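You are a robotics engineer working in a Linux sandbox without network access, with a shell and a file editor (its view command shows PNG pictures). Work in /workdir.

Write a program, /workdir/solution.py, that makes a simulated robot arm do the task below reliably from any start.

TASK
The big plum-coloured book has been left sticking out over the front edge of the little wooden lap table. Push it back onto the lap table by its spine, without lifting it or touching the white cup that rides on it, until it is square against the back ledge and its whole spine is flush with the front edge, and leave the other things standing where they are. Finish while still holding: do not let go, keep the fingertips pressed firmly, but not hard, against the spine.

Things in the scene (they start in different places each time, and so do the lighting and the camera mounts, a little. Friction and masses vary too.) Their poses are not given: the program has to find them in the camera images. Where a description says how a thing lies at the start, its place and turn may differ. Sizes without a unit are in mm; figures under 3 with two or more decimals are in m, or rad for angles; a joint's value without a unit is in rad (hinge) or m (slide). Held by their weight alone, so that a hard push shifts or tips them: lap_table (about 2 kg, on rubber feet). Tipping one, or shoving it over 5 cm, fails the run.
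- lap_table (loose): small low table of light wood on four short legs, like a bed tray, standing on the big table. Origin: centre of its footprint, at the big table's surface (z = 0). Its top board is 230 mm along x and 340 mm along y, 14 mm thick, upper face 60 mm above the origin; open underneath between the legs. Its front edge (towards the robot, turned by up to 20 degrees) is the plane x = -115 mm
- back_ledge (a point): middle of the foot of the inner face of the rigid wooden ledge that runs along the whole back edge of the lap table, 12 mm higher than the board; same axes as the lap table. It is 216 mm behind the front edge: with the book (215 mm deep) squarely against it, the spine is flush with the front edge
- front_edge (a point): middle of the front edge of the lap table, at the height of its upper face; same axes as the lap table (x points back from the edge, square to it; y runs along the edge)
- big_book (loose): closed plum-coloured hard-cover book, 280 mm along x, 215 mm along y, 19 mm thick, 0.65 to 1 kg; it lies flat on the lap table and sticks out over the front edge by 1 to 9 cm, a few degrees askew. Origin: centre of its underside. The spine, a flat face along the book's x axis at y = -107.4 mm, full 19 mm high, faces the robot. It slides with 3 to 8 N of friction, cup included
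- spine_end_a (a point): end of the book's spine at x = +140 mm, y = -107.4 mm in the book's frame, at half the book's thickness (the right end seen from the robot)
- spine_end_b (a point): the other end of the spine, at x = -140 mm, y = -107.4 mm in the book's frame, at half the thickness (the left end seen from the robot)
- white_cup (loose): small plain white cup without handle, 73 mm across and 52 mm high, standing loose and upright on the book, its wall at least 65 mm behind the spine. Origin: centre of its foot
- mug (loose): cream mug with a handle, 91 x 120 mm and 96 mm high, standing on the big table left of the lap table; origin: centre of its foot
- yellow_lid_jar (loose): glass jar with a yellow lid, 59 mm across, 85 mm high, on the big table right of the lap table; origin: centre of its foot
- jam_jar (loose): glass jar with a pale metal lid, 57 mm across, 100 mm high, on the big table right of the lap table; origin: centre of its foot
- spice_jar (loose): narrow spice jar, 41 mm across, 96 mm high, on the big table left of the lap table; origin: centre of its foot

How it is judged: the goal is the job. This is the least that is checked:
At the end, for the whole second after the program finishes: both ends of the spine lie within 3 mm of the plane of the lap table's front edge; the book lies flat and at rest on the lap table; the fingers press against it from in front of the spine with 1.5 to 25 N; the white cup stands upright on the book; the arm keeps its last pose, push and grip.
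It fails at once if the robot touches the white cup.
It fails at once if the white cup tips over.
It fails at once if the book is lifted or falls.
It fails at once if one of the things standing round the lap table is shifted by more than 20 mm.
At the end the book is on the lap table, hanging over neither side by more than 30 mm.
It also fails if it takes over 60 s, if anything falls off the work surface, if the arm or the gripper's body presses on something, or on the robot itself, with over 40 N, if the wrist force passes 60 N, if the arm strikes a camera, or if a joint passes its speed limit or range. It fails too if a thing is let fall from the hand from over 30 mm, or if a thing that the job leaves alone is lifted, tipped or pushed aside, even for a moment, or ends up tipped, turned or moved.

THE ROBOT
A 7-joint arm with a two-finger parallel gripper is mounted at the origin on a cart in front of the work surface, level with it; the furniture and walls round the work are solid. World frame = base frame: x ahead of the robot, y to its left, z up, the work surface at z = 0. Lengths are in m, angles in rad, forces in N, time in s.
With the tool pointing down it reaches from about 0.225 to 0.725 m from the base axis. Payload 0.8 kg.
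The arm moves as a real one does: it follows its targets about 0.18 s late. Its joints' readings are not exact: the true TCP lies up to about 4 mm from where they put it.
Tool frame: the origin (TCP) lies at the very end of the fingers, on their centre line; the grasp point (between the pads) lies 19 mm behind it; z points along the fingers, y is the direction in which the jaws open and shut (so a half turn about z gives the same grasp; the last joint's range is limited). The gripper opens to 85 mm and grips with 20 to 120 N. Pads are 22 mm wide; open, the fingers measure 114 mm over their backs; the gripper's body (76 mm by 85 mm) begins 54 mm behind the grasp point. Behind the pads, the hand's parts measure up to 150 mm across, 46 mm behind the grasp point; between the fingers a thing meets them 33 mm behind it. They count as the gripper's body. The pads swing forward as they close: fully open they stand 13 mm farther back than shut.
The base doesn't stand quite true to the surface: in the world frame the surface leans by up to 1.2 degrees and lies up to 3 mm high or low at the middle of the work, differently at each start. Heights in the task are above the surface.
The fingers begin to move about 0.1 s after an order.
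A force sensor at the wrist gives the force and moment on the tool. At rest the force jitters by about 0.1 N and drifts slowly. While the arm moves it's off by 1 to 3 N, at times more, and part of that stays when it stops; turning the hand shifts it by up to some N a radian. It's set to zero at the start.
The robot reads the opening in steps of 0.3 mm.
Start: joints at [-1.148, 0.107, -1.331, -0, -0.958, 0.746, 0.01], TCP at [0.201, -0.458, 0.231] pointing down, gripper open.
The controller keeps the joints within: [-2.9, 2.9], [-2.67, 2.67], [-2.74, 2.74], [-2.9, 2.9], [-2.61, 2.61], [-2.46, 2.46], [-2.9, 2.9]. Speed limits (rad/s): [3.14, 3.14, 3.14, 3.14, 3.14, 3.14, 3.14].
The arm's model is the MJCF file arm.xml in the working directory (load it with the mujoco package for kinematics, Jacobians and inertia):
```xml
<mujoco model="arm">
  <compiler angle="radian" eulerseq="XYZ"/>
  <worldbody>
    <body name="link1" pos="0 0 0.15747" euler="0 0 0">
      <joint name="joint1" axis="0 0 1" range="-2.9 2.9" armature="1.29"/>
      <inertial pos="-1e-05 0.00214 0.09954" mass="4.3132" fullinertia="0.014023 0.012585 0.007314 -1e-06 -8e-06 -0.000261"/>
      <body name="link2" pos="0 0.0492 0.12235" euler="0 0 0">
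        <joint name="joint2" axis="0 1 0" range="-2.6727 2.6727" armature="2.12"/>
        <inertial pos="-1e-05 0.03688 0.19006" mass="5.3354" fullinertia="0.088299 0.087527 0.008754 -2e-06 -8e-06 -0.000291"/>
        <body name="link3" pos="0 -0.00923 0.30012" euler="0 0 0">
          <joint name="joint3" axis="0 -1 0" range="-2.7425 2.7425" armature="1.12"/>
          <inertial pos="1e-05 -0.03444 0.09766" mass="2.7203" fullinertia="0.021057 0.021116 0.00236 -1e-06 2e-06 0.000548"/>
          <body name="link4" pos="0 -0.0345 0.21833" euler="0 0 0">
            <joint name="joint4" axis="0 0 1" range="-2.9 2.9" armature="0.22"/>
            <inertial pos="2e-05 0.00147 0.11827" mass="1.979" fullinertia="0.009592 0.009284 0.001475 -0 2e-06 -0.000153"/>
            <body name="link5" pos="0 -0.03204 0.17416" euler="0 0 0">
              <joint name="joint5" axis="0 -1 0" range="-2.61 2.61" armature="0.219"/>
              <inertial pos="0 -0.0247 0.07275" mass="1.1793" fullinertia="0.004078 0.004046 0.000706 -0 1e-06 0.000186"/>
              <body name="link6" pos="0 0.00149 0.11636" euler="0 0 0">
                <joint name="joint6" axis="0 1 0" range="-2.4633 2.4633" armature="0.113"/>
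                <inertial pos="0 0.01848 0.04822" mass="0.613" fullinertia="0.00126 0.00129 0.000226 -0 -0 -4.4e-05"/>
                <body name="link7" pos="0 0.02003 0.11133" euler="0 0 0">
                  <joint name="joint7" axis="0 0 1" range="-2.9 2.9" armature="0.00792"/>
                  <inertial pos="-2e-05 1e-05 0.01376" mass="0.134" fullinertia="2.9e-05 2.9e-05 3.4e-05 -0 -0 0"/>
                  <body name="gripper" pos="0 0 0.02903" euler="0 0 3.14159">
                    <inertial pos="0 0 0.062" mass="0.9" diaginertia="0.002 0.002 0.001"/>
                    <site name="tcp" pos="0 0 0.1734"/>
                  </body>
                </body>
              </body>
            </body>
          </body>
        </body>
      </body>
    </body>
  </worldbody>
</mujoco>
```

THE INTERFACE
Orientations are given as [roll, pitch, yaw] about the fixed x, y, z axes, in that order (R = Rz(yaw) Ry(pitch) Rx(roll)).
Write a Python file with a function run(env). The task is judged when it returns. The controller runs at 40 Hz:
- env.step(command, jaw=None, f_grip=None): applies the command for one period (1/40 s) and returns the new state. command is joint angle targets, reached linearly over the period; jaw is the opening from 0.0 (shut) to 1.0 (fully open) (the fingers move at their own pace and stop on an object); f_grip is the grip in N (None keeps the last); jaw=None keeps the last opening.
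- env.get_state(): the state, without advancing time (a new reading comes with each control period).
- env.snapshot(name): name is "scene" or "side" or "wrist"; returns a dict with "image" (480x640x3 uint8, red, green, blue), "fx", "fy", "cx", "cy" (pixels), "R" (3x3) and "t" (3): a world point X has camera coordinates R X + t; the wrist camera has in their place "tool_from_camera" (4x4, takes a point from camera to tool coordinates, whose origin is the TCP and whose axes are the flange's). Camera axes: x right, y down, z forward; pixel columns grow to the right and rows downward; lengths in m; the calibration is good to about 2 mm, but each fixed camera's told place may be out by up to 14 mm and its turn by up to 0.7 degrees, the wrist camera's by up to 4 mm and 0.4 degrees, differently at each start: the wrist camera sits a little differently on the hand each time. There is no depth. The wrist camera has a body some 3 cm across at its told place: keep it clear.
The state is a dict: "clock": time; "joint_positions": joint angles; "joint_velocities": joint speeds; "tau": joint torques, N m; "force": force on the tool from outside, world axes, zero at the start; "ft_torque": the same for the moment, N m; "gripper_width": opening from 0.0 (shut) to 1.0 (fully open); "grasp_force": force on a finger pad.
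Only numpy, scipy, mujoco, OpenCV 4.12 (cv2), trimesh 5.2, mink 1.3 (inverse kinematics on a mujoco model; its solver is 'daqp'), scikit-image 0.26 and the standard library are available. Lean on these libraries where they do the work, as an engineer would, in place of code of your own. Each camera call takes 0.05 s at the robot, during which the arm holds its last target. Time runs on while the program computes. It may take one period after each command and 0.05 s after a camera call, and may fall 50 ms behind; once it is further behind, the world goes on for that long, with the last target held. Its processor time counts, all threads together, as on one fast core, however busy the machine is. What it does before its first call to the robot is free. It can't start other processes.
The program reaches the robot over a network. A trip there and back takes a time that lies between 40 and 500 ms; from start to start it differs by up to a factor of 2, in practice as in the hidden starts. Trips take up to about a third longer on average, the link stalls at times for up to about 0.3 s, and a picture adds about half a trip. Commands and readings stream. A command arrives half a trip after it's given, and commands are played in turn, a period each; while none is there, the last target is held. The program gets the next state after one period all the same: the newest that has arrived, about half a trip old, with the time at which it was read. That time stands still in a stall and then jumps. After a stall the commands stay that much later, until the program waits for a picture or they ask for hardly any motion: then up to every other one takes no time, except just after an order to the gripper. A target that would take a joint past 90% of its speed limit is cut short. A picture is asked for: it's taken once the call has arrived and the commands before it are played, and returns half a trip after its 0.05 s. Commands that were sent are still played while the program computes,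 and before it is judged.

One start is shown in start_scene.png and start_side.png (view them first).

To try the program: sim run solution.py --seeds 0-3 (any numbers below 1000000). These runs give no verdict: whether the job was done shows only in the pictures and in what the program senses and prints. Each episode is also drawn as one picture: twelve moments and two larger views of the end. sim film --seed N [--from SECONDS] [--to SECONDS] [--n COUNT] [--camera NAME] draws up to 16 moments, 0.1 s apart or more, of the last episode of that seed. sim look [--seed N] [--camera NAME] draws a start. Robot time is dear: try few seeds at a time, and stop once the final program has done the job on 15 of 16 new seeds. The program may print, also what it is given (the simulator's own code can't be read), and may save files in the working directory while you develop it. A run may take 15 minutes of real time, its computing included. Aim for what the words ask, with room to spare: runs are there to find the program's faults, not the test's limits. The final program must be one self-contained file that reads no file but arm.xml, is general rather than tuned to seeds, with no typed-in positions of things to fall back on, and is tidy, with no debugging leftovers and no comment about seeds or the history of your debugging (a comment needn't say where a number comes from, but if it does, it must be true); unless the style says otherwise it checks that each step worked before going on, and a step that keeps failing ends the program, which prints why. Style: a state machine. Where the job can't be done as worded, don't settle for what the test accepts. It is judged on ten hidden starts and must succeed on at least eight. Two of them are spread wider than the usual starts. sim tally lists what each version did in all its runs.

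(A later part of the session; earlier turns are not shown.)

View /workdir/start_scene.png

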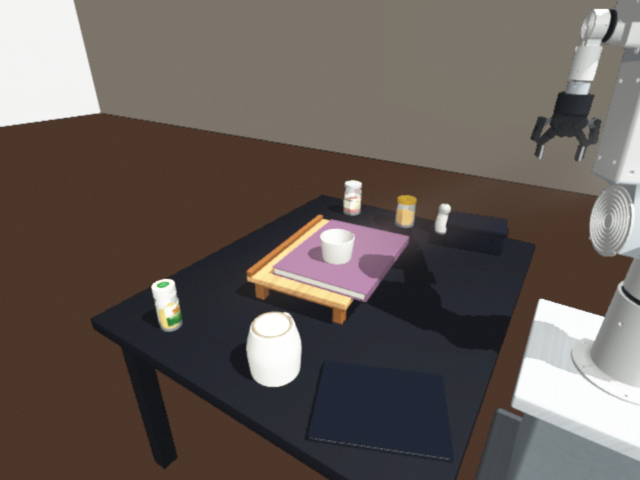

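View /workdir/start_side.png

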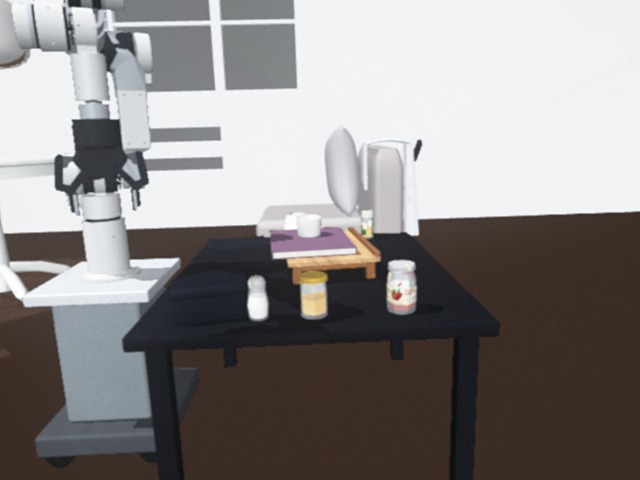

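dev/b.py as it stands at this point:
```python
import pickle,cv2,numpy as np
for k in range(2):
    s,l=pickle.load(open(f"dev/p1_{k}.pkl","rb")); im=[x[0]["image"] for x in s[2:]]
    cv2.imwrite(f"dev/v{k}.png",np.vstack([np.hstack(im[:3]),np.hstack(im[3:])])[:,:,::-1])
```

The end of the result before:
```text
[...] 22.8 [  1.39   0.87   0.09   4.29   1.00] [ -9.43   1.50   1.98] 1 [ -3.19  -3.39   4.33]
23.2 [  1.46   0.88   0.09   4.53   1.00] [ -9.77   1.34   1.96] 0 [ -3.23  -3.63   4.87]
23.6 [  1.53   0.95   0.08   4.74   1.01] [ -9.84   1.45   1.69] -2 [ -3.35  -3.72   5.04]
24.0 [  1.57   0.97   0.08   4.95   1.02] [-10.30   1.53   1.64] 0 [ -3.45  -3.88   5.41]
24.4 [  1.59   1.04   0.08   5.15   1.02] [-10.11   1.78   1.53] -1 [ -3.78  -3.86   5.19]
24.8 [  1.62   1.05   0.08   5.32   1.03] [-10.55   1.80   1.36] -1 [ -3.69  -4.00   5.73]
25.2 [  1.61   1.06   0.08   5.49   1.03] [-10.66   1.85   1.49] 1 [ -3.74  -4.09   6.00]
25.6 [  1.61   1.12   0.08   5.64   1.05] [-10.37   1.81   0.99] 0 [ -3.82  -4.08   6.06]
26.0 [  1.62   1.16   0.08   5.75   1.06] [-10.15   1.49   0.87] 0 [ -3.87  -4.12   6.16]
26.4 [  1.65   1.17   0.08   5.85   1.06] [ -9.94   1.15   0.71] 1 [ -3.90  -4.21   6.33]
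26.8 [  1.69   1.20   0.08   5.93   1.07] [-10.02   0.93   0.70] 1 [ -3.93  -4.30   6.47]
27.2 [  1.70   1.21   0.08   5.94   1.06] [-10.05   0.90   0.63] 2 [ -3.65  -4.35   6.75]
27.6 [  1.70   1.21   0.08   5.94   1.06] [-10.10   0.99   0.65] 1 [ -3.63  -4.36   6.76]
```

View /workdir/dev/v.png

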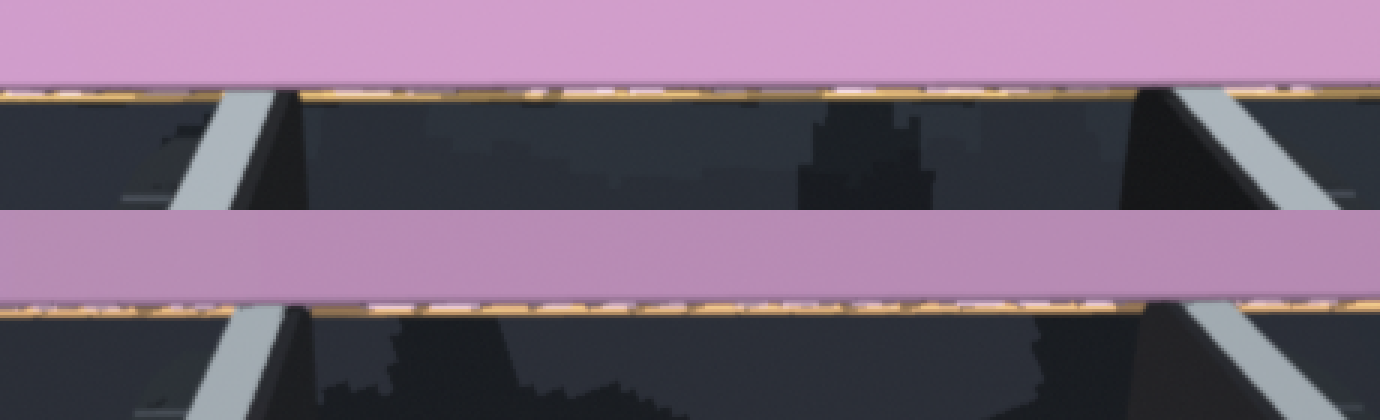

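```bash
cd /workdir; sim run solution.py --seeds 200-207
```

```text
seed 200: ran (30.06 s)
  peaks (forces smoothed over 0.04 s; joint_speed as a share of its limit): {'wrist_N': 10.66, 'joint_speed': 0.41}
  printed:
    The spine's ends stick out by 50.0 and 34.1 mm.
    Pressing with 10.8 N, +0 mm off centre, +1.3 mm from the expected stop.
    The book is home; holding it there.
seed 201: ran (28.57 s)
  peaks (forces smoothed over 0.04 s; joint_speed as a share of its limit): {'wrist_N': 10.2, 'joint_speed': 0.41}
  printed:
    The spine's ends stick out by 69.5 and 37.8 mm.
    Pressing with 10.3 N, +4 mm off centre, +1.3 mm from the expected stop.
    The book is home; holding it there.
seed 202: ran (30.97 s)
  peaks (forces smoothed over 0.04 s; joint_speed as a share of its limit): {'wrist_N': 10.28, 'joint_speed': 0.41}
  printed:
    The spine's ends stick out by 68.5 and 45.7 mm.
    Pressing with 10.0 N, -2 mm off centre, +1.2 mm from the expected stop.
    The book is home; holding it there.
seed 203: ran (30.72 s)
  peaks (forces smoothed over 0.04 s; joint_speed as a share of its limit): {'wrist_N': 10.48, 'joint_speed': 0.41}
  printed:
    The spine's ends stick out by 53.9 and 58.9 mm.
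    Pressing with 10.2 N, +3 mm off centre, +1.4 mm from the expected stop.
    The book is home; holding it there.
seed 204: ran (31.26 s)
  peaks (forces smoothed over 0.04 s; joint_speed as a share of its limit): {'wrist_N': 10.26, 'joint_speed': 0.41}
  printed:
    The spine's ends stick out by 53.4 and 51.3 mm.
    Pressing with 10.3 N, -2 mm off centre, +1.5 mm from the expected stop.
    The book is home; holding it there.
seed 205: ran (27.24 s)
  peaks (forces smoothed over 0.04 s; joint_speed as a share of its limit): {'wrist_N': 10.35, 'joint_speed': 0.4}
  printed:
    The spine's ends stick out by 38.4 and 65.3 mm.
    Pressing with 10.3 N, +1 mm off centre, +1.4 mm from the expected stop.
    The book is home; holding it there.
seed 206: ran (25.2 s)
  peaks (forces smoothed over 0.04 s; joint_speed as a share of its limit): {'wrist_N': 11.51, 'joint_speed': 0.41}
  printed:
    The spine's ends stick out by 45.4 and 21.1 mm.
    Pressing with 11.1 N, +1 mm off centre, +1.1 mm from the expected stop.
    The book is home; holding it there.
seed 207: ran (25.59 s)
  peaks (forces smoothed over 0.04 s; joint_speed as a share of its limit): {'wrist_N': 10.15, 'joint_speed': 0.41}
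  printed:
    The spine's ends stick out by 29.6 and 44.1 mm.
    Pressing with 10.1 N, +2 mm off centre, +0.9 mm from the expected stop.
    The book is home; holding it there.
seed 200 drawn, picture: /workdir/pics/film_27_200.png
seed 201 drawn, picture: /workdir/pics/film_27_201.png
seed 202 drawn, picture: /workdir/pics/film_27_202.png
seed 203 drawn, picture: /workdir/pics/film_27_203.png
seed 204 drawn, picture: /workdir/pics/film_27_204.png
seed 205 drawn, picture: /workdir/pics/film_27_205.png
seed 206 drawn, picture: /workdir/pics/film_27_206.png
seed 207 drawn, picture: /workdir/pics/film_27_207.png
8 run
```

View /workdir/pics/film_27_201.png

```bash
cd /workdir; cat solution.py; awk 'length>104' solution.py
```

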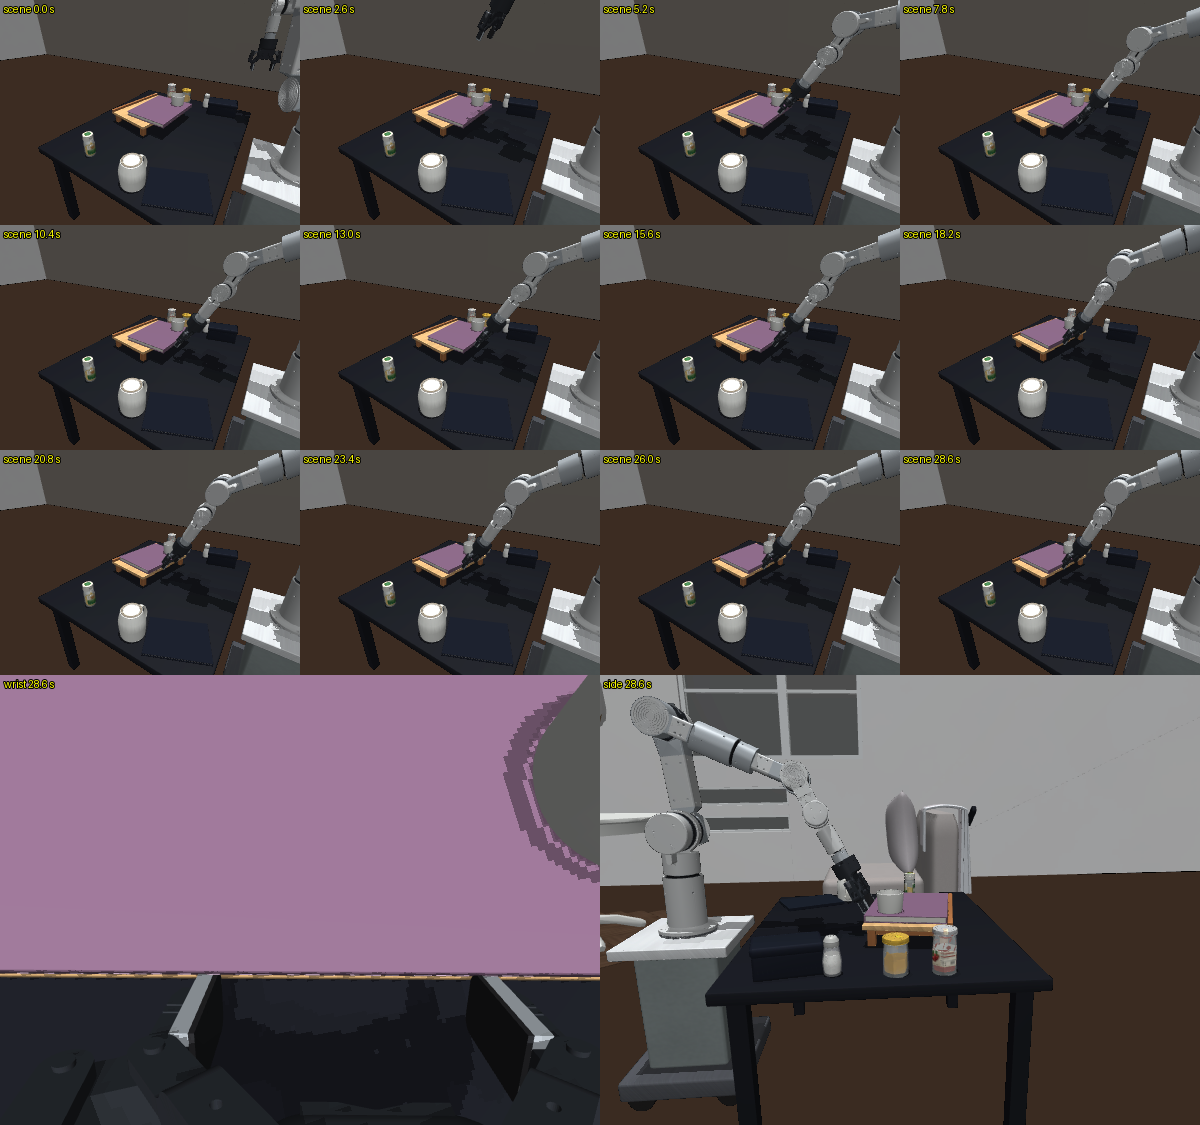

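```text
"""Push the plum book home on the lap table and keep the fingertips pressed on its spine.

A state machine: FIND -> SURVEY -> APPROACH -> TOUCH -> PUSH -> SEAT -> VERIFY. A failed step
is tried again, after RETREAT or PRESS_FIRMER where that helps, while tries and time last.

The book and the lap table are located by fitting their outlines to the pictures. The two tips of
the open gripper then push the spine, so that the book turns and travels with the hand. The last
millimetres and the final pressure are governed by the wrist force.
"""
from collections import Counter, deque
from dataclasses import dataclass

import cv2
import mink
import mujoco
import numpy as np
from scipy.optimize import least_squares
from scipy.spatial.transform import Rotation

# Both bodies get a frame on the work surface under their centre: x back, y left, z up.
BOOK_DEPTH, BOOK_WIDTH = 0.215, 0.280
TABLE_DEPTH, TABLE_WIDTH = 0.230, 0.340
BOARD_BOTTOM, BOARD_TOP, LEDGE_TOP, BOOK_TOP = 0.046, 0.060, 0.072, 0.079
LEDGE_BEHIND_EDGE = 0.216

PLUM = ((140, 18, 60), (174, 170, 255))      # HSV ranges
WOOD = ((8, 28, 100), (33, 220, 255))


class StepFailed(Exception):
    """A step did not work; the message says why."""


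def frame(x=0.0, y=0.0, z=0.0, roll=0.0, pitch=0.0, yaw=0.0):
    T = np.eye(4)
    T[:3, :3] = Rotation.from_euler("xyz", [roll, pitch, yaw]).as_matrix()
    T[:3, 3] = x, y, z
    return T


def transform(T, points):
    return np.asarray(points) @ T[:3, :3].T + T[:3, 3]


def planar(T):
    """x, y and yaw of a frame."""
    return np.array([T[0, 3], T[1, 3], np.arctan2(T[1, 0], T[0, 0])])


# ---------------------------------------------------------------------------------------- vision

@dataclass
class Layout:
    """The surface (height, roll, pitch) and, on it, the book and the lap table (x, y, yaw)."""
    surface: np.ndarray
    book: np.ndarray
    table: np.ndarray

    def place(self, pose):
        """World frame of a planar pose on the surface."""
        height, roll, pitch = self.surface
        return frame(z=height, roll=roll, pitch=pitch) @ frame(pose[0], pose[1], yaw=pose[2])

    def book_on_table(self):
        return np.linalg.inv(self.place(self.table)) @ self.place(self.book)

    def overhang(self):
        """How far the left and the right end of the spine stick out over the front edge."""
        ends = [[-BOOK_DEPTH / 2, side * BOOK_WIDTH / 2, 0] for side in (1, -1)]
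        return -TABLE_DEPTH / 2 - transform(self.book_on_table(), ends)[:, 0]


class View:
    """One picture with its camera pose and colour masks."""

    def __init__(self, shot, camera_from_world):
        self.K = np.array([[shot["fx"], 0, shot["cx"]], [0, shot["fy"], shot["cy"]], [0, 0, 1]])
        self.camera_from_world = camera_from_world
        self.image = shot["image"].astype(np.float32)
        hsv = cv2.cvtColor(cv2.blur(shot["image"], (3, 3)), cv2.COLOR_RGB2HSV)
        self.masks = {"book": np.float32(cv2.inRange(hsv, *PLUM) > 0),
                      "table": np.float32(cv2.inRange(hsv, *WOOD) > 0)}

    def project(self, body, points):
        rays = transform(self.camera_from_world @ body, points) @ self.K.T
        return rays[:, :2] / rays[:, 2:]

    def best_rectangle(self, score, height, size, centre, reach, yaws, cell=0.003):
        """The level rectangle near `centre` that covers most `score`: its pose and mean score."""
        half = int((reach + max(size) / 2) / cell)
        box = tuple(int(s / cell / 2) * 2 + 1 for s in size)
        margin = half - int(reach / cell)
        cell_to_plane = np.array([[cell, 0, -half * cell], [0, cell, -half * cell],
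                                  [0, 0, 0], [0, 0, 1]])
        best, best_pose = -np.inf, None
        for yaw in yaws:
            plane = frame(centre[0], centre[1], height, yaw=yaw)
            homography = self.K @ (self.camera_from_world @ plane)[:3] @ cell_to_plane
            plan = cv2.warpPerspective(score, homography, (2 * half + 1,) * 2,
                                       flags=cv2.WARP_INVERSE_MAP | cv2.INTER_LINEAR)
            cover = cv2.blur(plan, box)[margin:-margin, margin:-margin]
            _, value, _, at = cv2.minMaxLoc(cover)
            if value > best:
                point = plane @ cell_to_plane @ [at[0] + margin, at[1] + margin, 1]
                best, best_pose = value, np.array([point[0], point[1], yaw])
        return best_pose, best

    def outline(self, name, body):
        """Model edges (start, end) that bound the body's colour, anticlockwise from above."""
        eye = np.linalg.inv(self.camera_from_world @ body)[:3, 3]
        if name == "book":
            x, y = BOOK_DEPTH / 2, BOOK_WIDTH / 2
            heights = [BOARD_TOP if eye[0] < -x else BOOK_TOP, BOOK_TOP, BOOK_TOP, BOOK_TOP]
        else:
            x, y = TABLE_DEPTH / 2, TABLE_WIDTH / 2
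            front, right, left = (BOARD_BOTTOM if facing else BOARD_TOP
                                  for facing in (eye[0] < -x, eye[1] < -y, eye[1] > y))
            heights = [front, right, LEDGE_TOP, left]
        corners = [(-x, y), (-x, -y), (x, -y), (x, y), (-x, y)]
        return [((*corners[i], z), (*corners[i + 1], z)) for i, z in enumerate(heights)]

    def match_edges(self, name, body, radius):
        """Model points, the image edge points found near them, and the edges' image normals."""
        offsets = np.arange(-radius - 3, radius + 3.1, 0.5)
        found = []
        for start, end in self.outline(name, body):
            points = np.linspace(start, end, 60)[1:-1]
            pixels = self.project(body, points)
            along = (pixels[-1] - pixels[0]) / np.linalg.norm(pixels[-1] - pixels[0])
            outward = np.array([-along[1], along[0]])
            grid = np.float32(pixels[:, None] + offsets[:, None] * outward)
            colours = cv2.remap(self.image, grid, None, cv2.INTER_LINEAR)
            inside = cv2.remap(self.masks[name], grid, None, cv2.INTER_NEAREST) > 0
            slope = np.linalg.norm(np.gradient(colours, axis=1), axis=2)
            strength = slope[:, 6:-6] * inside[:, :-12]
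            peak = strength.argmax(axis=1)[:, None] + 6 + np.arange(-3, 4)
            weight = np.take_along_axis(slope, peak, axis=1) + 1e-6
            shift = (weight * offsets[peak]).sum(axis=1) / weight.sum(axis=1)
            in_picture = ((grid >= 0) & (grid <= np.array(self.image.shape[1::-1]) - 1)).all((1, 2))
            good = in_picture & (strength.max(axis=1) > 8)
            found.append((points[good], (pixels + shift[:, None] * outward)[good],
                          np.tile(outward, (good.sum(), 1))))
        return [np.concatenate(column) for column in zip(*found)]


def find_book(view, centre, reach):
    """Rough planar pose of the book within `reach` of `centre`."""
    pose, score = view.best_rectangle(2 * view.masks["book"] - 1, BOOK_TOP, (BOOK_DEPTH, BOOK_WIDTH),
                                      centre, reach, np.radians(np.arange(-44, 45, 2)))
    if score < 0.3:
        raise StepFailed("no plum book in the picture")
    return pose


def find_table(view, book):
    """Rough planar pose of the lap table, part of which the book hides."""
    score = np.where(view.masks["book"] > 0, 0, 2 * view.masks["table"] - 1).astype(np.float32)
    pose, score = view.best_rectangle(score, BOARD_TOP, (TABLE_DEPTH, TABLE_WIDTH), book, 0.13,
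                                      book[2] + np.radians(np.arange(-16, 17)))
    if score < 0.08:
        raise StepFailed("no lap table under the book in the picture")
    return pose


def fit_layout(view, layout):
    """Refine a layout until its outlines lie on the picture's edges."""
    for radius in (10, 5, 3):
        matches = {name: view.match_edges(name, layout.place(getattr(layout, name)), radius)
                   for name in ("book", "table")}
        if min(len(points) for points, _, _ in matches.values()) < 70:
            raise StepFailed("too little of the book's or the lap table's outline is in view")

        def misfit(vector):
            trial = Layout(*vector.reshape(3, 3))
            return np.concatenate([
                ((view.project(trial.place(getattr(trial, name)), points) - pixels) * normals).sum(1)
                for name, (points, pixels, normals) in matches.items()])

        fit = least_squares(misfit, np.r_[layout.surface, layout.book, layout.table],
                            loss="cauchy", f_scale=radius / 5, x_scale=1e-3, max_nfev=15)
        layout = Layout(*fit.x.reshape(3, 3))
    if np.mean(np.abs(fit.fun) < 1.0) < 0.7 or abs(layout.place(layout.book)[2, 3]) > 0.015:
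        raise StepFailed("the outlines do not fit the picture")
    return layout


def overhanging_sides(view, hand):
    """The sides (1 left, -1 right) on which the spine still hides the wood of the front edge."""
    sides = []
    for side in (1, -1):
        spine = [[0, side * y, 0] for y in np.linspace(0.01, 0.08, 30)]
        grid = np.float32(view.project(hand, spine)[:, None] + np.arange(-40, 41)[:, None] * [0, 1])
        red, green, blue = cv2.remap(view.image, grid, None, cv2.INTER_NEAREST).transpose(2, 0, 1)
        wood = (red > green) & (green > 1.1 * blue + 2)
        if wood.any(axis=1).mean() < 0.5:
            sides.append(side)
    return sides


# ------------------------------------------------------------------------------------------- arm

RATE = 40
PAD_WIDTH, OPEN_PAD_SETBACK, FINGER_OFFSET = 0.022, 0.0155, 0.046
TILT = np.radians(30)
# The hand frame lies between the leading corners of the open fingertips, with x along the push and
# z up. The tool leans back from it, away from the cup, and only those corners meet the spine.
HAND_FROM_TOOL = frame(roll=np.pi, pitch=-TILT) @ frame(x=-PAD_WIDTH / 2, z=OPEN_PAD_SETBACK)
TOOL_FROM_HAND = np.linalg.inv(HAND_FROM_TOOL)
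SENSOR_BEHIND_TIPS = 0.10       # level distance from the fingertips back to the force sensor
ELBOW_UP = np.array([0, -0.2, -1.6, 0, -0.95, 0.45, 0])


def smooth_steps(duration):
    """Progress from 0 to 1, one value a period, starting and ending at rest."""
    s = np.linspace(0, 1, max(int(duration * RATE), 4) + 1)[1:]
    return s ** 3 * (10 - 15 * s + 6 * s ** 2)


class Arm:
    """Kinematics, streaming of hand poses, and the wrist force in the hand frame."""

    def __init__(self, env):
        self.env = env
        self.model = mujoco.MjModel.from_xml_path("arm.xml")
        self.config = mink.Configuration(self.model)
        self.reach_task = mink.FrameTask("tcp", "site", position_cost=1.0, orientation_cost=0.3)
        self.limits = [mink.ConfigurationLimit(self.model)]
        self.state = env.get_state()
        self.target = np.array(self.state["joint_positions"])
        self.readings = deque(maxlen=RATE)
        self.zero = np.zeros(6)

    def tool_pose(self, q):
        self.config.update(q)
        return self.config.get_transform_frame_to_world("tcp", "site").as_matrix()

    def hand_pose(self):
        return self.tool_pose(self.state["joint_positions"]) @ TOOL_FROM_HAND

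    def solve(self, hand, q, iterations):
        self.config.update(q)
        self.reach_task.set_target(mink.SE3.from_matrix(hand @ HAND_FROM_TOOL))
        for _ in range(iterations):
            step = mink.solve_ik(self.config, [self.reach_task], 1.0, "daqp", 1e-4, limits=self.limits)
            self.config.integrate_inplace(step, 1.0)
        if np.linalg.norm(self.reach_task.compute_error(self.config)) > 1e-3:
            raise StepFailed("the hand's pose is out of reach")
        return self.config.q.copy()

    def step(self, q):
        self.target = q
        clock = self.state["clock"]
        self.state = self.env.step(q)
        if self.state["clock"] > clock:
            self.readings.append(np.r_[self.state["force"], self.state["ft_torque"]])

    def step_to(self, hand):
        self.step(self.solve(hand, self.target, 2))

    def swing_to(self, hand, speed=0.7):
        """Move through free space, straight in the joints."""
        start, goal = self.target, self.solve(hand, ELBOW_UP, 60)
        for s in smooth_steps(max(np.abs(goal - start).max() / speed, 1.0)):
            self.step(start + s * (goal - start))
        self.settle()

    def settle(self, dwell=0.25, tolerance=0.002):
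        """Hold the target until the readings show the arm at rest there."""
        still = 0
        for _ in range(5 * RATE):
            clock = self.state["clock"]
            self.step(self.target)
            if np.abs(self.state["joint_positions"] - self.target).max() > tolerance:
                still = 0
            elif self.state["clock"] > clock:
                still += 1
            if still >= dwell * RATE:
                return
        raise StepFailed("the arm does not come to rest at its target")

    def tare(self):
        self.zero = np.mean(list(self.readings)[-8:], axis=0)

    def wrench(self, count):
        """Force and moment on the tool over the last readings, in the hand's axes."""
        world = np.mean(list(self.readings)[-count:], axis=0) - self.zero
        return world.reshape(2, 3) @ self.hand_pose()[:3, :3]

    def force(self):
        return self.wrench(3)[0]

    def push_force(self):
        return -self.force()[0]

    def pressure_centre(self):
        """How far to the left of the hand's middle the push acts."""
        force, moment = self.wrench(8)
        return (moment[2] - SENSOR_BEHIND_TIPS * force[1]) / max(-force[0], 1.0)

    def look(self, camera):
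        shot = self.env.snapshot(camera)
        if camera == "wrist":
            tool = self.tool_pose(self.state["joint_positions"])
            return View(shot, np.linalg.inv(tool @ shot["tool_from_camera"]))
        return View(shot, np.block([[shot["R"], np.reshape(shot["t"], (3, 1))], [0, 0, 0, 1]]))


# ------------------------------------------------------------------------------------------- job

WORK_CENTRE, WORK_RADIUS = (0.50, 0.0), 0.35    # the part of the arm's reach that is searched
PUSH_HEIGHT = 0.069
SURVEY_HEIGHT = 0.42
HOVER = 0.06                # height from which the hand comes straight down
STANDOFF = 0.015            # gap between fingertips and spine when the hand comes down
PIVOT = 0.180               # the hand turns about this point behind the spine, as a pushed book does
GENTLE_SPEED = 0.001
TOUCH_FORCE = 1.2
HARD_FORCE = 18.0
CREEP_ZONE = 0.002          # the last stretch before the ledge is left to force control
PRESS_GAIN = 2.0e-4         # m/s per N; the gains are low because the readings come late
GIVE_GAIN = 3.0e-4          # m/s per N
TURN_GAIN = 0.15            # rad/s per m that the centre of pressure lies off the middle
# Pushing bends the wrist back and down, so that the fingertips would weigh on the spine and brake
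# the book. Moving the target this way (forward, up) takes the weight off and keeps the push.
GIVE_DIRECTION = np.array([0.8, 0.0, 1.0])
LAST_RESTART, DEADLINE = 22.0, 56.0
SEAT_TIME = 18
TRIES = 3


class Job:
    """Each state is a method that returns the next state or raises StepFailed."""

    def __init__(self, env):
        self.arm = Arm(env)
        self.book = None            # latest planar pose of the book
        self.layout = None
        self.table = None           # world frame of the lap table
        self.goal = np.zeros(3)     # commanded pivot on the lap table: x, y, yaw
        self.give = 0.0             # commanded offset along GIVE_DIRECTION
        self.home = 0.0             # pivot x at which the book should meet the ledge
        self.pressure = 0.0         # force to finish with
        self.lean = 0.0             # wanted centre of pressure, left of the hand's middle

    def run(self):
        recovery = {self.find: self.find, self.survey: self.survey, self.approach: self.retreat,
                    self.touch: self.retreat, self.push: self.retreat, self.seat: self.retreat,
                    self.verify: self.press_firmer}
        failures = Counter()
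        state = self.find
        while state:
            try:
                state = state()
            except StepFailed as reason:
                print(f"{state.__name__} failed: {reason}")
                failures[state] += 1
                following = recovery.get(state)
                latest = DEADLINE - 8 if following == self.press_firmer else LAST_RESTART
                if not following or failures[state] >= TRIES or self.arm.state["clock"] > latest:
                    print("Giving up.")
                    return
                state = following

    def hand(self):
        """The commanded hand frame."""
        x, y, yaw = self.goal
        return (self.table @ frame(x, y, PUSH_HEIGHT, yaw=yaw) @ frame(x=-PIVOT)
                @ frame(*(self.give * GIVE_DIRECTION)))

    def measured_x(self):
        """Where the joint readings put the pivot along the lap table."""
        return (np.linalg.inv(self.table) @ self.arm.hand_pose() @ frame(x=PIVOT))[0, 3]

    def step_in_contact(self):
        """Command one period, neither lifting nor weighing on the book."""
        if self.arm.state["clock"] > DEADLINE:
            raise StepFailed("out of time")
        drift = (np.linalg.inv(self.table) @ self.arm.hand_pose())[2, 3] - PUSH_HEIGHT
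        may_rise = drift < 0.004 and self.give < 0.012
        may_sink = drift > -0.002 and self.give > -0.003
        weight = np.clip(self.arm.force()[2], -8.0 * may_sink, 8.0 * may_rise)
        self.give += GIVE_GAIN * weight / RATE
        self.arm.step_to(self.hand())

    def advance(self, distance):
        """Move the goal the way the hand faces."""
        self.goal[:2] += distance * np.array([np.cos(self.goal[2]), np.sin(self.goal[2])])

    def feel_forward(self, speed, limit):
        """Advance until the fingertips meet something; returns the pivot's x at that moment."""
        while self.arm.push_force() < TOUCH_FORCE:
            if self.measured_x() > limit or self.arm.state["clock"] > DEADLINE:
                raise StepFailed("the fingertips did not meet the spine")
            self.advance(speed / RATE)
            self.arm.step_to(self.hand())
        return self.measured_x()

    def find(self):
        """Place the book roughly with the scene camera."""
        self.book = find_book(self.arm.look("scene"), WORK_CENTRE, WORK_RADIUS)
        return self.survey

    def survey(self):
        """Measure book and lap table with the wrist camera from above the spine."""
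        x, y, yaw = self.book
        self.arm.swing_to(frame(x, y, SURVEY_HEIGHT, yaw=yaw)
                          @ frame(x=0.02 - BOOK_DEPTH / 2, pitch=np.radians(3)))
        view = self.arm.look("wrist")
        self.book = find_book(view, self.book, 0.10)
        self.layout = fit_layout(view, Layout(np.zeros(3), self.book, find_table(view, self.book)))
        overhang = self.layout.overhang()
        if overhang.min() < -0.006 or overhang.max() > 0.14:
            raise StepFailed("the book's place on the lap table is not plausible")
        print("The spine's ends stick out by {:.1f} and {:.1f} mm.".format(*overhang * 1000))
        return self.approach

    def approach(self):
        """Come down in front of the spine."""
        self.table = self.layout.place(self.layout.table)
        self.goal = planar(self.layout.book_on_table() @ frame(x=PIVOT - BOOK_DEPTH / 2 - STANDOFF))
        self.give = self.lean = 0.0
        self.arm.swing_to(self.hand() @ frame(z=HOVER))
        self.arm.tare()
        for s in smooth_steps(2.0):
            self.arm.step_to(self.hand() @ frame(z=HOVER * (1 - s)))
            if np.linalg.norm(self.arm.force()) > 8:
                raise StepFailed("something is in the way in front of the spine")
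        self.arm.settle(dwell=0.5)
        self.arm.tare()
        return self.touch

    def touch(self):
        """Feel for the spine; where it is met shows where the hand will be when the book is home."""
        expected = self.goal[0] + STANDOFF
        speed = np.clip(self.layout.overhang().mean() / 4, GENTLE_SPEED, 0.004)
        met = self.feel_forward(speed, expected + 0.009)
        if met < expected - 0.010:
            raise StepFailed("met something short of the spine")
        self.home = LEDGE_BEHIND_EDGE - TABLE_DEPTH / 2 - BOOK_DEPTH + PIVOT + met - expected

        # Take back the overshoot and lean in again gently, which also confirms the contact.
        overshoot = self.goal[0] - met
        for share in np.diff(smooth_steps(0.4), prepend=0):
            self.advance(-share * (overshoot + 0.0005))
            self.arm.step_to(self.hand())
        self.arm.settle(dwell=0.5, tolerance=0.004)
        self.feel_forward(GENTLE_SPEED, met + overshoot + 0.002)
        for _ in range(RATE):
            self.advance(GENTLE_SPEED / RATE)
            self.step_in_contact()
        return self.push

    def push(self):
        """Slide the book almost home, turning it square and steering it in from the sides."""
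        start = self.goal.copy()
        travel = max(self.home - CREEP_ZONE - start[0], 0.0)
        inwards = np.clip(start[1], -0.025, 0.025) - start[1]
        shift = np.array([travel, np.clip(inwards, -0.15 * travel, 0.15 * travel), 0])
        forces = []
        for s in smooth_steps(max(travel / 0.011, abs(start[2]) / 0.03, 1.5)):
            self.goal = start + s * shift
            self.goal[2] = start[2] * max(1 - s / 0.9, 0.0)
            self.step_in_contact()
            forces.append(self.arm.push_force())
            if forces[-1] > HARD_FORCE:
                raise StepFailed("the book jams")
            if len(forces) > RATE and max(forces[-RATE:]) < 0.5:
                raise StepFailed("the fingertips lost the spine")
        self.pressure = np.clip(np.median(forces) + 6.0, 10.5, 13.5)
        return self.seat

    def seat(self):
        """Creep on until the ledge takes the pressure, straight on and through both fingertips."""
        steady = 0
        for _ in range(SEAT_TIME * RATE):
            shortfall = self.pressure - self.arm.push_force()
            _, sideways, weight = self.arm.force()
            off_centre = self.arm.pressure_centre() - self.lean if shortfall < 2.5 else 0.0
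            self.goal += np.array([PRESS_GAIN * np.clip(shortfall, -15.0, 6.0),
                                   GIVE_GAIN * sideways, TURN_GAIN * off_centre]) / RATE
            self.goal[2] = np.clip(self.goal[2], -0.03, 0.03)
            self.step_in_contact()
            if self.measured_x() > self.home + 0.006:
                raise StepFailed("the book met no firm stop where the ledge should be")
            good = abs(shortfall) < 0.8 and np.hypot(sideways, weight) < 2.0 and abs(off_centre) < 0.01
            steady = steady + 1 if good else 0
            if steady >= RATE:
                break
        return self.verify

    def verify(self):
        """With the arm still, check force, travel and the picture of the front edge."""
        self.arm.settle(dwell=0.8, tolerance=0.04)
        force, off_centre = self.arm.push_force(), self.arm.pressure_centre()
        depth = self.measured_x() - self.home
        print(f"Pressing with {force:.1f} N, {off_centre * 1000:+.0f} mm off centre, "
              f"{depth * 1000:+.1f} mm from the expected stop.")
        if abs(force - self.pressure) > 3.0:
            raise StepFailed("the pressure does not hold")
        if abs(off_centre) > 0.8 * FINGER_OFFSET:
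            raise StepFailed("only one fingertip presses")
        if depth < -0.003:
            raise StepFailed("the book stopped short of the ledge")
        sides = overhanging_sides(self.arm.look("wrist"), self.arm.hand_pose())
        if sides:
            self.lean = sum(sides) * FINGER_OFFSET / 2
            raise StepFailed("the spine still hides the lap table's front edge")
        print("The book is home; holding it there.")
        return None

    def press_firmer(self):
        """Seat the book again with a little more force."""
        self.pressure = min(self.pressure + 1.5, 15.0)
        return self.seat

    def retreat(self):
        """Back away from the spine and up, to measure afresh."""
        for move in np.array([[-0.025, 0, 0], [0, 0, 0.09]]):
            start = self.arm.tool_pose(self.arm.target) @ TOOL_FROM_HAND
            for s in smooth_steps(1.0):
                self.arm.step_to(start @ frame(*(s * move)))
        return self.survey


def run(env):
    Job(env).run()
```

```bash
cd /workdir; sim film --seed 201 --from 8 --to 28 --n 6 --camera wrist; sim run solution.py --seeds 208-215
```

```text
picture: /workdir/pics/part_0_201.png
seed 208: ran (29.33 s)
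  peaks (forces smoothed over 0.04 s; joint_speed as a share of its limit): {'wrist_N': 10.16, 'joint_speed': 0.41}
  printed:
    The spine's ends stick out by 38.2 and 55.7 mm.
    Pressing with 10.2 N, +2 mm off centre, +1.3 mm from the expected stop.
    The book is home; holding it there.
seed 209: ran (29.45 s)
  peaks (forces smoothed over 0.04 s; joint_speed as a share of its limit): {'wrist_N': 10.8, 'joint_speed': 0.4}
  printed:
    The spine's ends stick out by 57.2 and 48.8 mm.
    Pressing with 10.6 N, -3 mm off centre, +1.3 mm from the expected stop.
    The book is home; holding it there.
seed 210: ran (30.67 s)
  peaks (forces smoothed over 0.04 s; joint_speed as a share of its limit): {'wrist_N': 10.23, 'joint_speed': 0.4}
  printed:
    The spine's ends stick out by 67.5 and 70.1 mm.
    Pressing with 10.2 N, -4 mm off centre, +1.2 mm from the expected stop.
    The book is home; holding it there.
seed 211: ran (30.82 s)
  peaks (forces smoothed over 0.04 s; joint_speed as a share of its limit): {'wrist_N': 10.71, 'joint_speed': 0.4}
  printed:
    The spine's ends stick out by 58.6 and 54.4 mm.
    Pressing with 10.4 N, -1 mm off centre, +1.1 mm from the expected stop.
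    The book is home; holding it there.
seed 212: ran (29.82 s)
  peaks (forces smoothed over 0.04 s; joint_speed as a share of its limit): {'wrist_N': 10.57, 'joint_speed': 0.4}
  printed:
    The spine's ends stick out by 67.1 and 57.8 mm.
    Pressing with 10.6 N, -2 mm off centre, +1.3 mm from the expected stop.
    The book is home; holding it there.
seed 213: ran (28.97 s)
  peaks (forces smoothed over 0.04 s; joint_speed as a share of its limit): {'wrist_N': 10.33, 'joint_speed': 0.41}
  printed:
    The spine's ends stick out by 43.5 and 41.7 mm.
    Pressing with 10.2 N, -4 mm off centre, +1.3 mm from the expected stop.
    The book is home; holding it there.
seed 214: ran (28.96 s)
  peaks (forces smoothed over 0.04 s; joint_speed as a share of its limit): {'wrist_N': 10.76, 'joint_speed': 0.41}
  printed:
    The spine's ends stick out by 33.7 and 66.1 mm.
    Pressing with 10.5 N, -2 mm off centre, +1.5 mm from the expected stop.
    The book is home; holding it there.
seed 215: ran (28.23 s)
  peaks (forces smoothed over 0.04 s; joint_speed as a share of its limit): {'wrist_N': 10.19, 'joint_speed': 0.41}
  printed:
    The spine's ends stick out by 36.9 and 58.5 mm.
    Pressing with 10.2 N, -3 mm off centre, +1.0 mm from the expected stop.
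    The book is home; holding it there.
seed 208 drawn, picture: /workdir/pics/film_35_208.png
seed 209 drawn, picture: /workdir/pics/film_35_209.png
seed 210 drawn, picture: /workdir/pics/film_35_210.png
seed 211 drawn, picture: /workdir/pics/film_35_211.png
seed 212 drawn, picture: /workdir/pics/film_35_212.png
seed 213 drawn, picture: /workdir/pics/film_35_213.png
seed 214 drawn, picture: /workdir/pics/film_35_214.png
seed 215 drawn, picture: /workdir/pics/film_35_215.png
8 run
```

```bash
cd /workdir; python - <<'E'
import cv2,glob,numpy as np
fs=sorted(glob.glob("pics/film_27_2*")+glob.glob("pics/film_35_2*"))
t=[]
for f in fs:
    im=cv2.imread(f)
    a=cv2.resize(im[60:210,30:260],None,fx=1.3,fy=1.3); b=cv2.resize(im[510:660,930:1160],None,fx=1.3,fy=1.3)
    w=cv2.resize(im[930:1030,0:600],(598,100))
    x=np.vstack([np.hstack([a,b]),w]); cv2.putText(x,f[-7:-4],(4,16),0,.6,(0,255,255),1); t.append(x)
for k in range(2):
    u=t[8*k:8*k+8]; cv2.imwrite(f"dev/v{k}.png",np.vstack([np.hstack(u[i:i+2]) for i in range(0,8,2)]))
E
sim tally
```

View /workdir/pics/part_0_201.png

View /workdir/dev/v0.png

View /workdir/dev/v1.png

```text
version 1, dev/probe0.py: 1 runs, on seeds 1; peak wrist force 0 N, highest fall 0 mm, largest shift of a thing to be left alone 0 mm
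version 2, dev/probe1.py: 2 runs, on seeds 1-2; peak wrist force 1 N, highest fall 0 mm, largest shift of a thing to be left alone 0 mm
version 3, dev/exp1.py: 1 runs, on seeds 2; peak wrist force 15 N, highest fall 0 mm, largest shift of a thing to be left alone 0 mm
version 4, dev/exp1.py: 1 runs, on seeds 2; peak wrist force 15 N, highest fall 0 mm, largest shift of a thing to be left alone 0 mm
version 5, dev/trial.py: 4 runs, on seeds 0-3; peak wrist force 11 N, highest fall 0 mm, largest shift of a thing to be left alone 0 mm
version 6, solution.py: 4 runs, on seeds 100-103; peak wrist force 20 N, highest fall 0 mm, largest shift of a thing to be left alone 0 mm
version 7, dev/trial.py: 1 runs, on seeds 101; peak wrist force 20 N, highest fall 0 mm, largest shift of a thing to be left alone 0 mm
version 8, dev/trial.py: 1 runs, on seeds 101; peak wrist force 15 N, highest fall 0 mm, largest shift of a thing to be left alone 0 mm
version 9, dev/trial.py: 2 runs, on seeds 0,101; peak wrist force 12 N, highest fall 0 mm, largest shift of a thing to be left alone 0 mm
version 10, dev/trial.py: 2 runs, on seeds 0,101; peak wrist force 11 N, highest fall 0 mm, largest shift of a thing to be left alone 0 mm
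version 11, solution.py as it stands: 16 runs, on seeds 200-215; peak wrist force 12 N, highest fall 0 mm, largest shift of a thing to be left alone 0 mm
```

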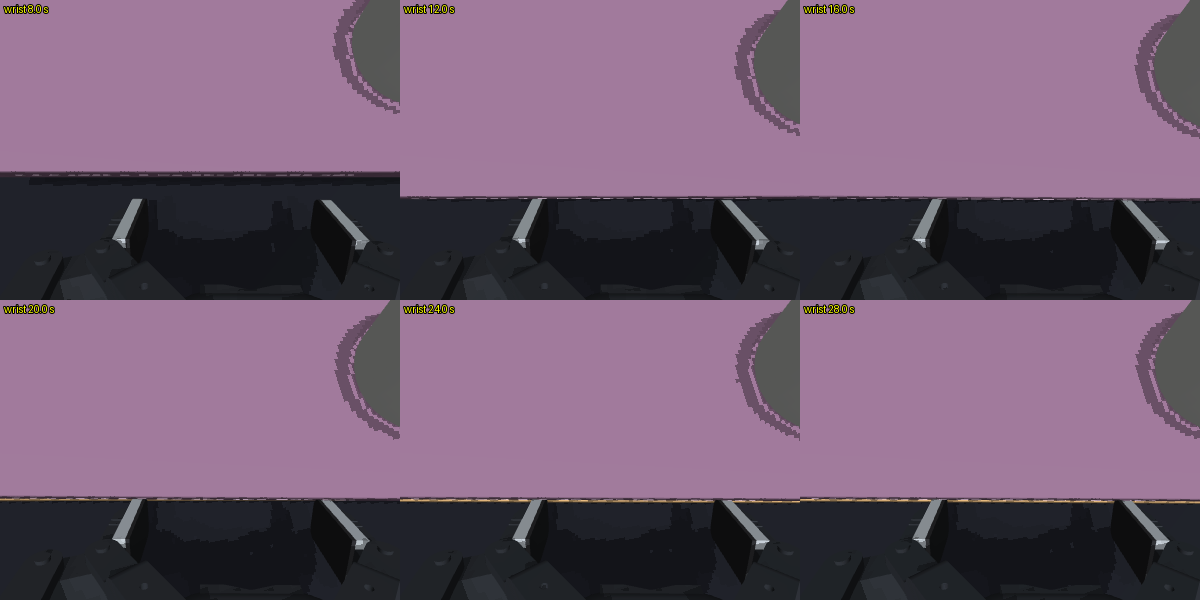

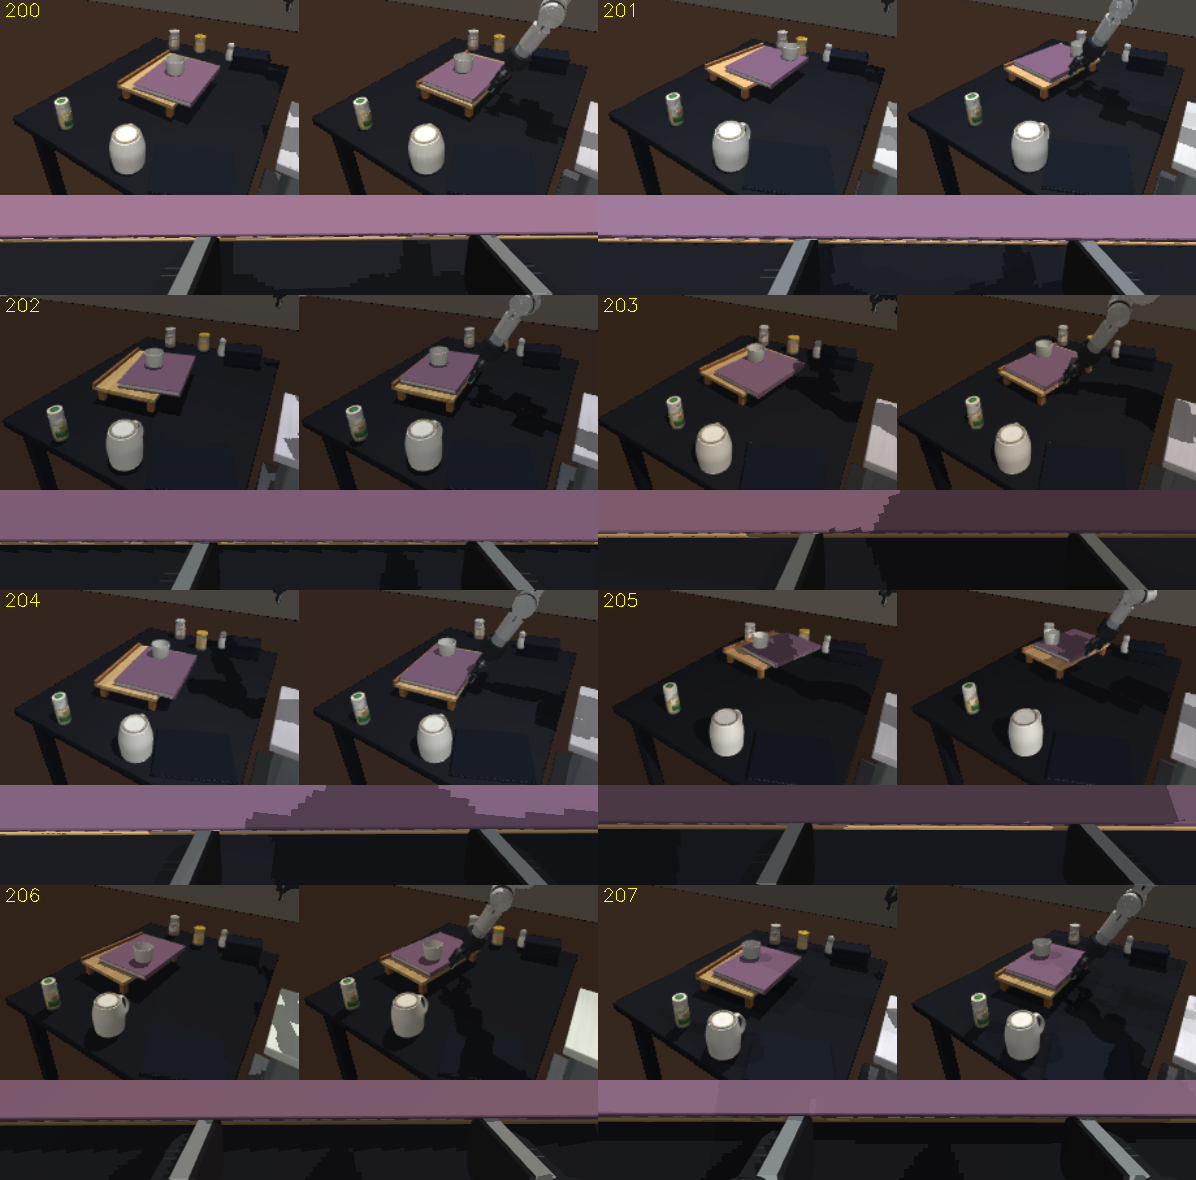

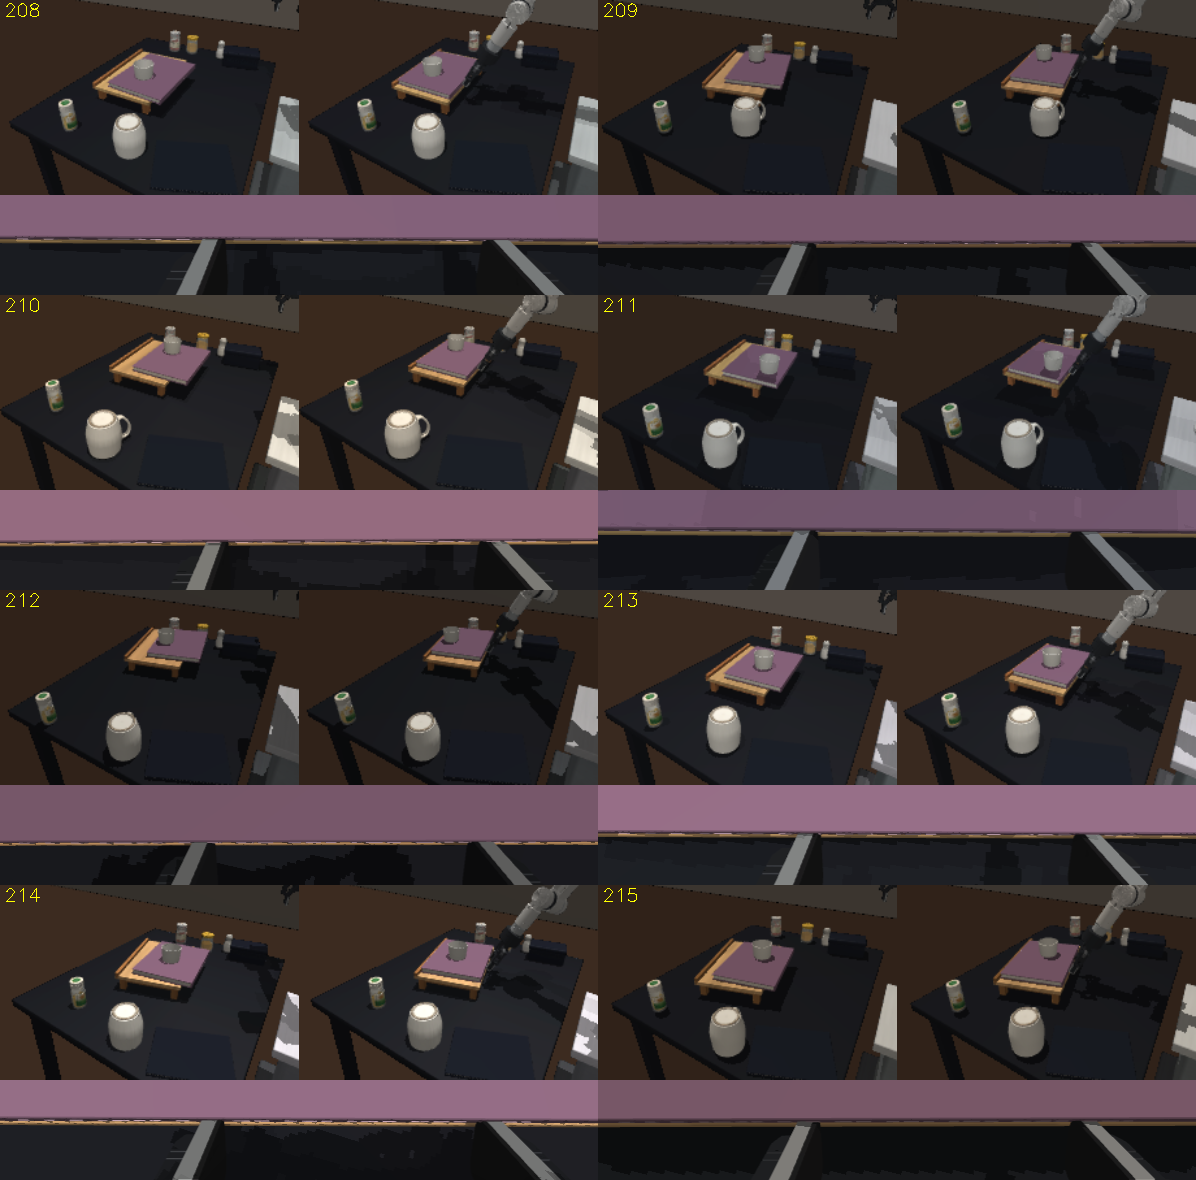

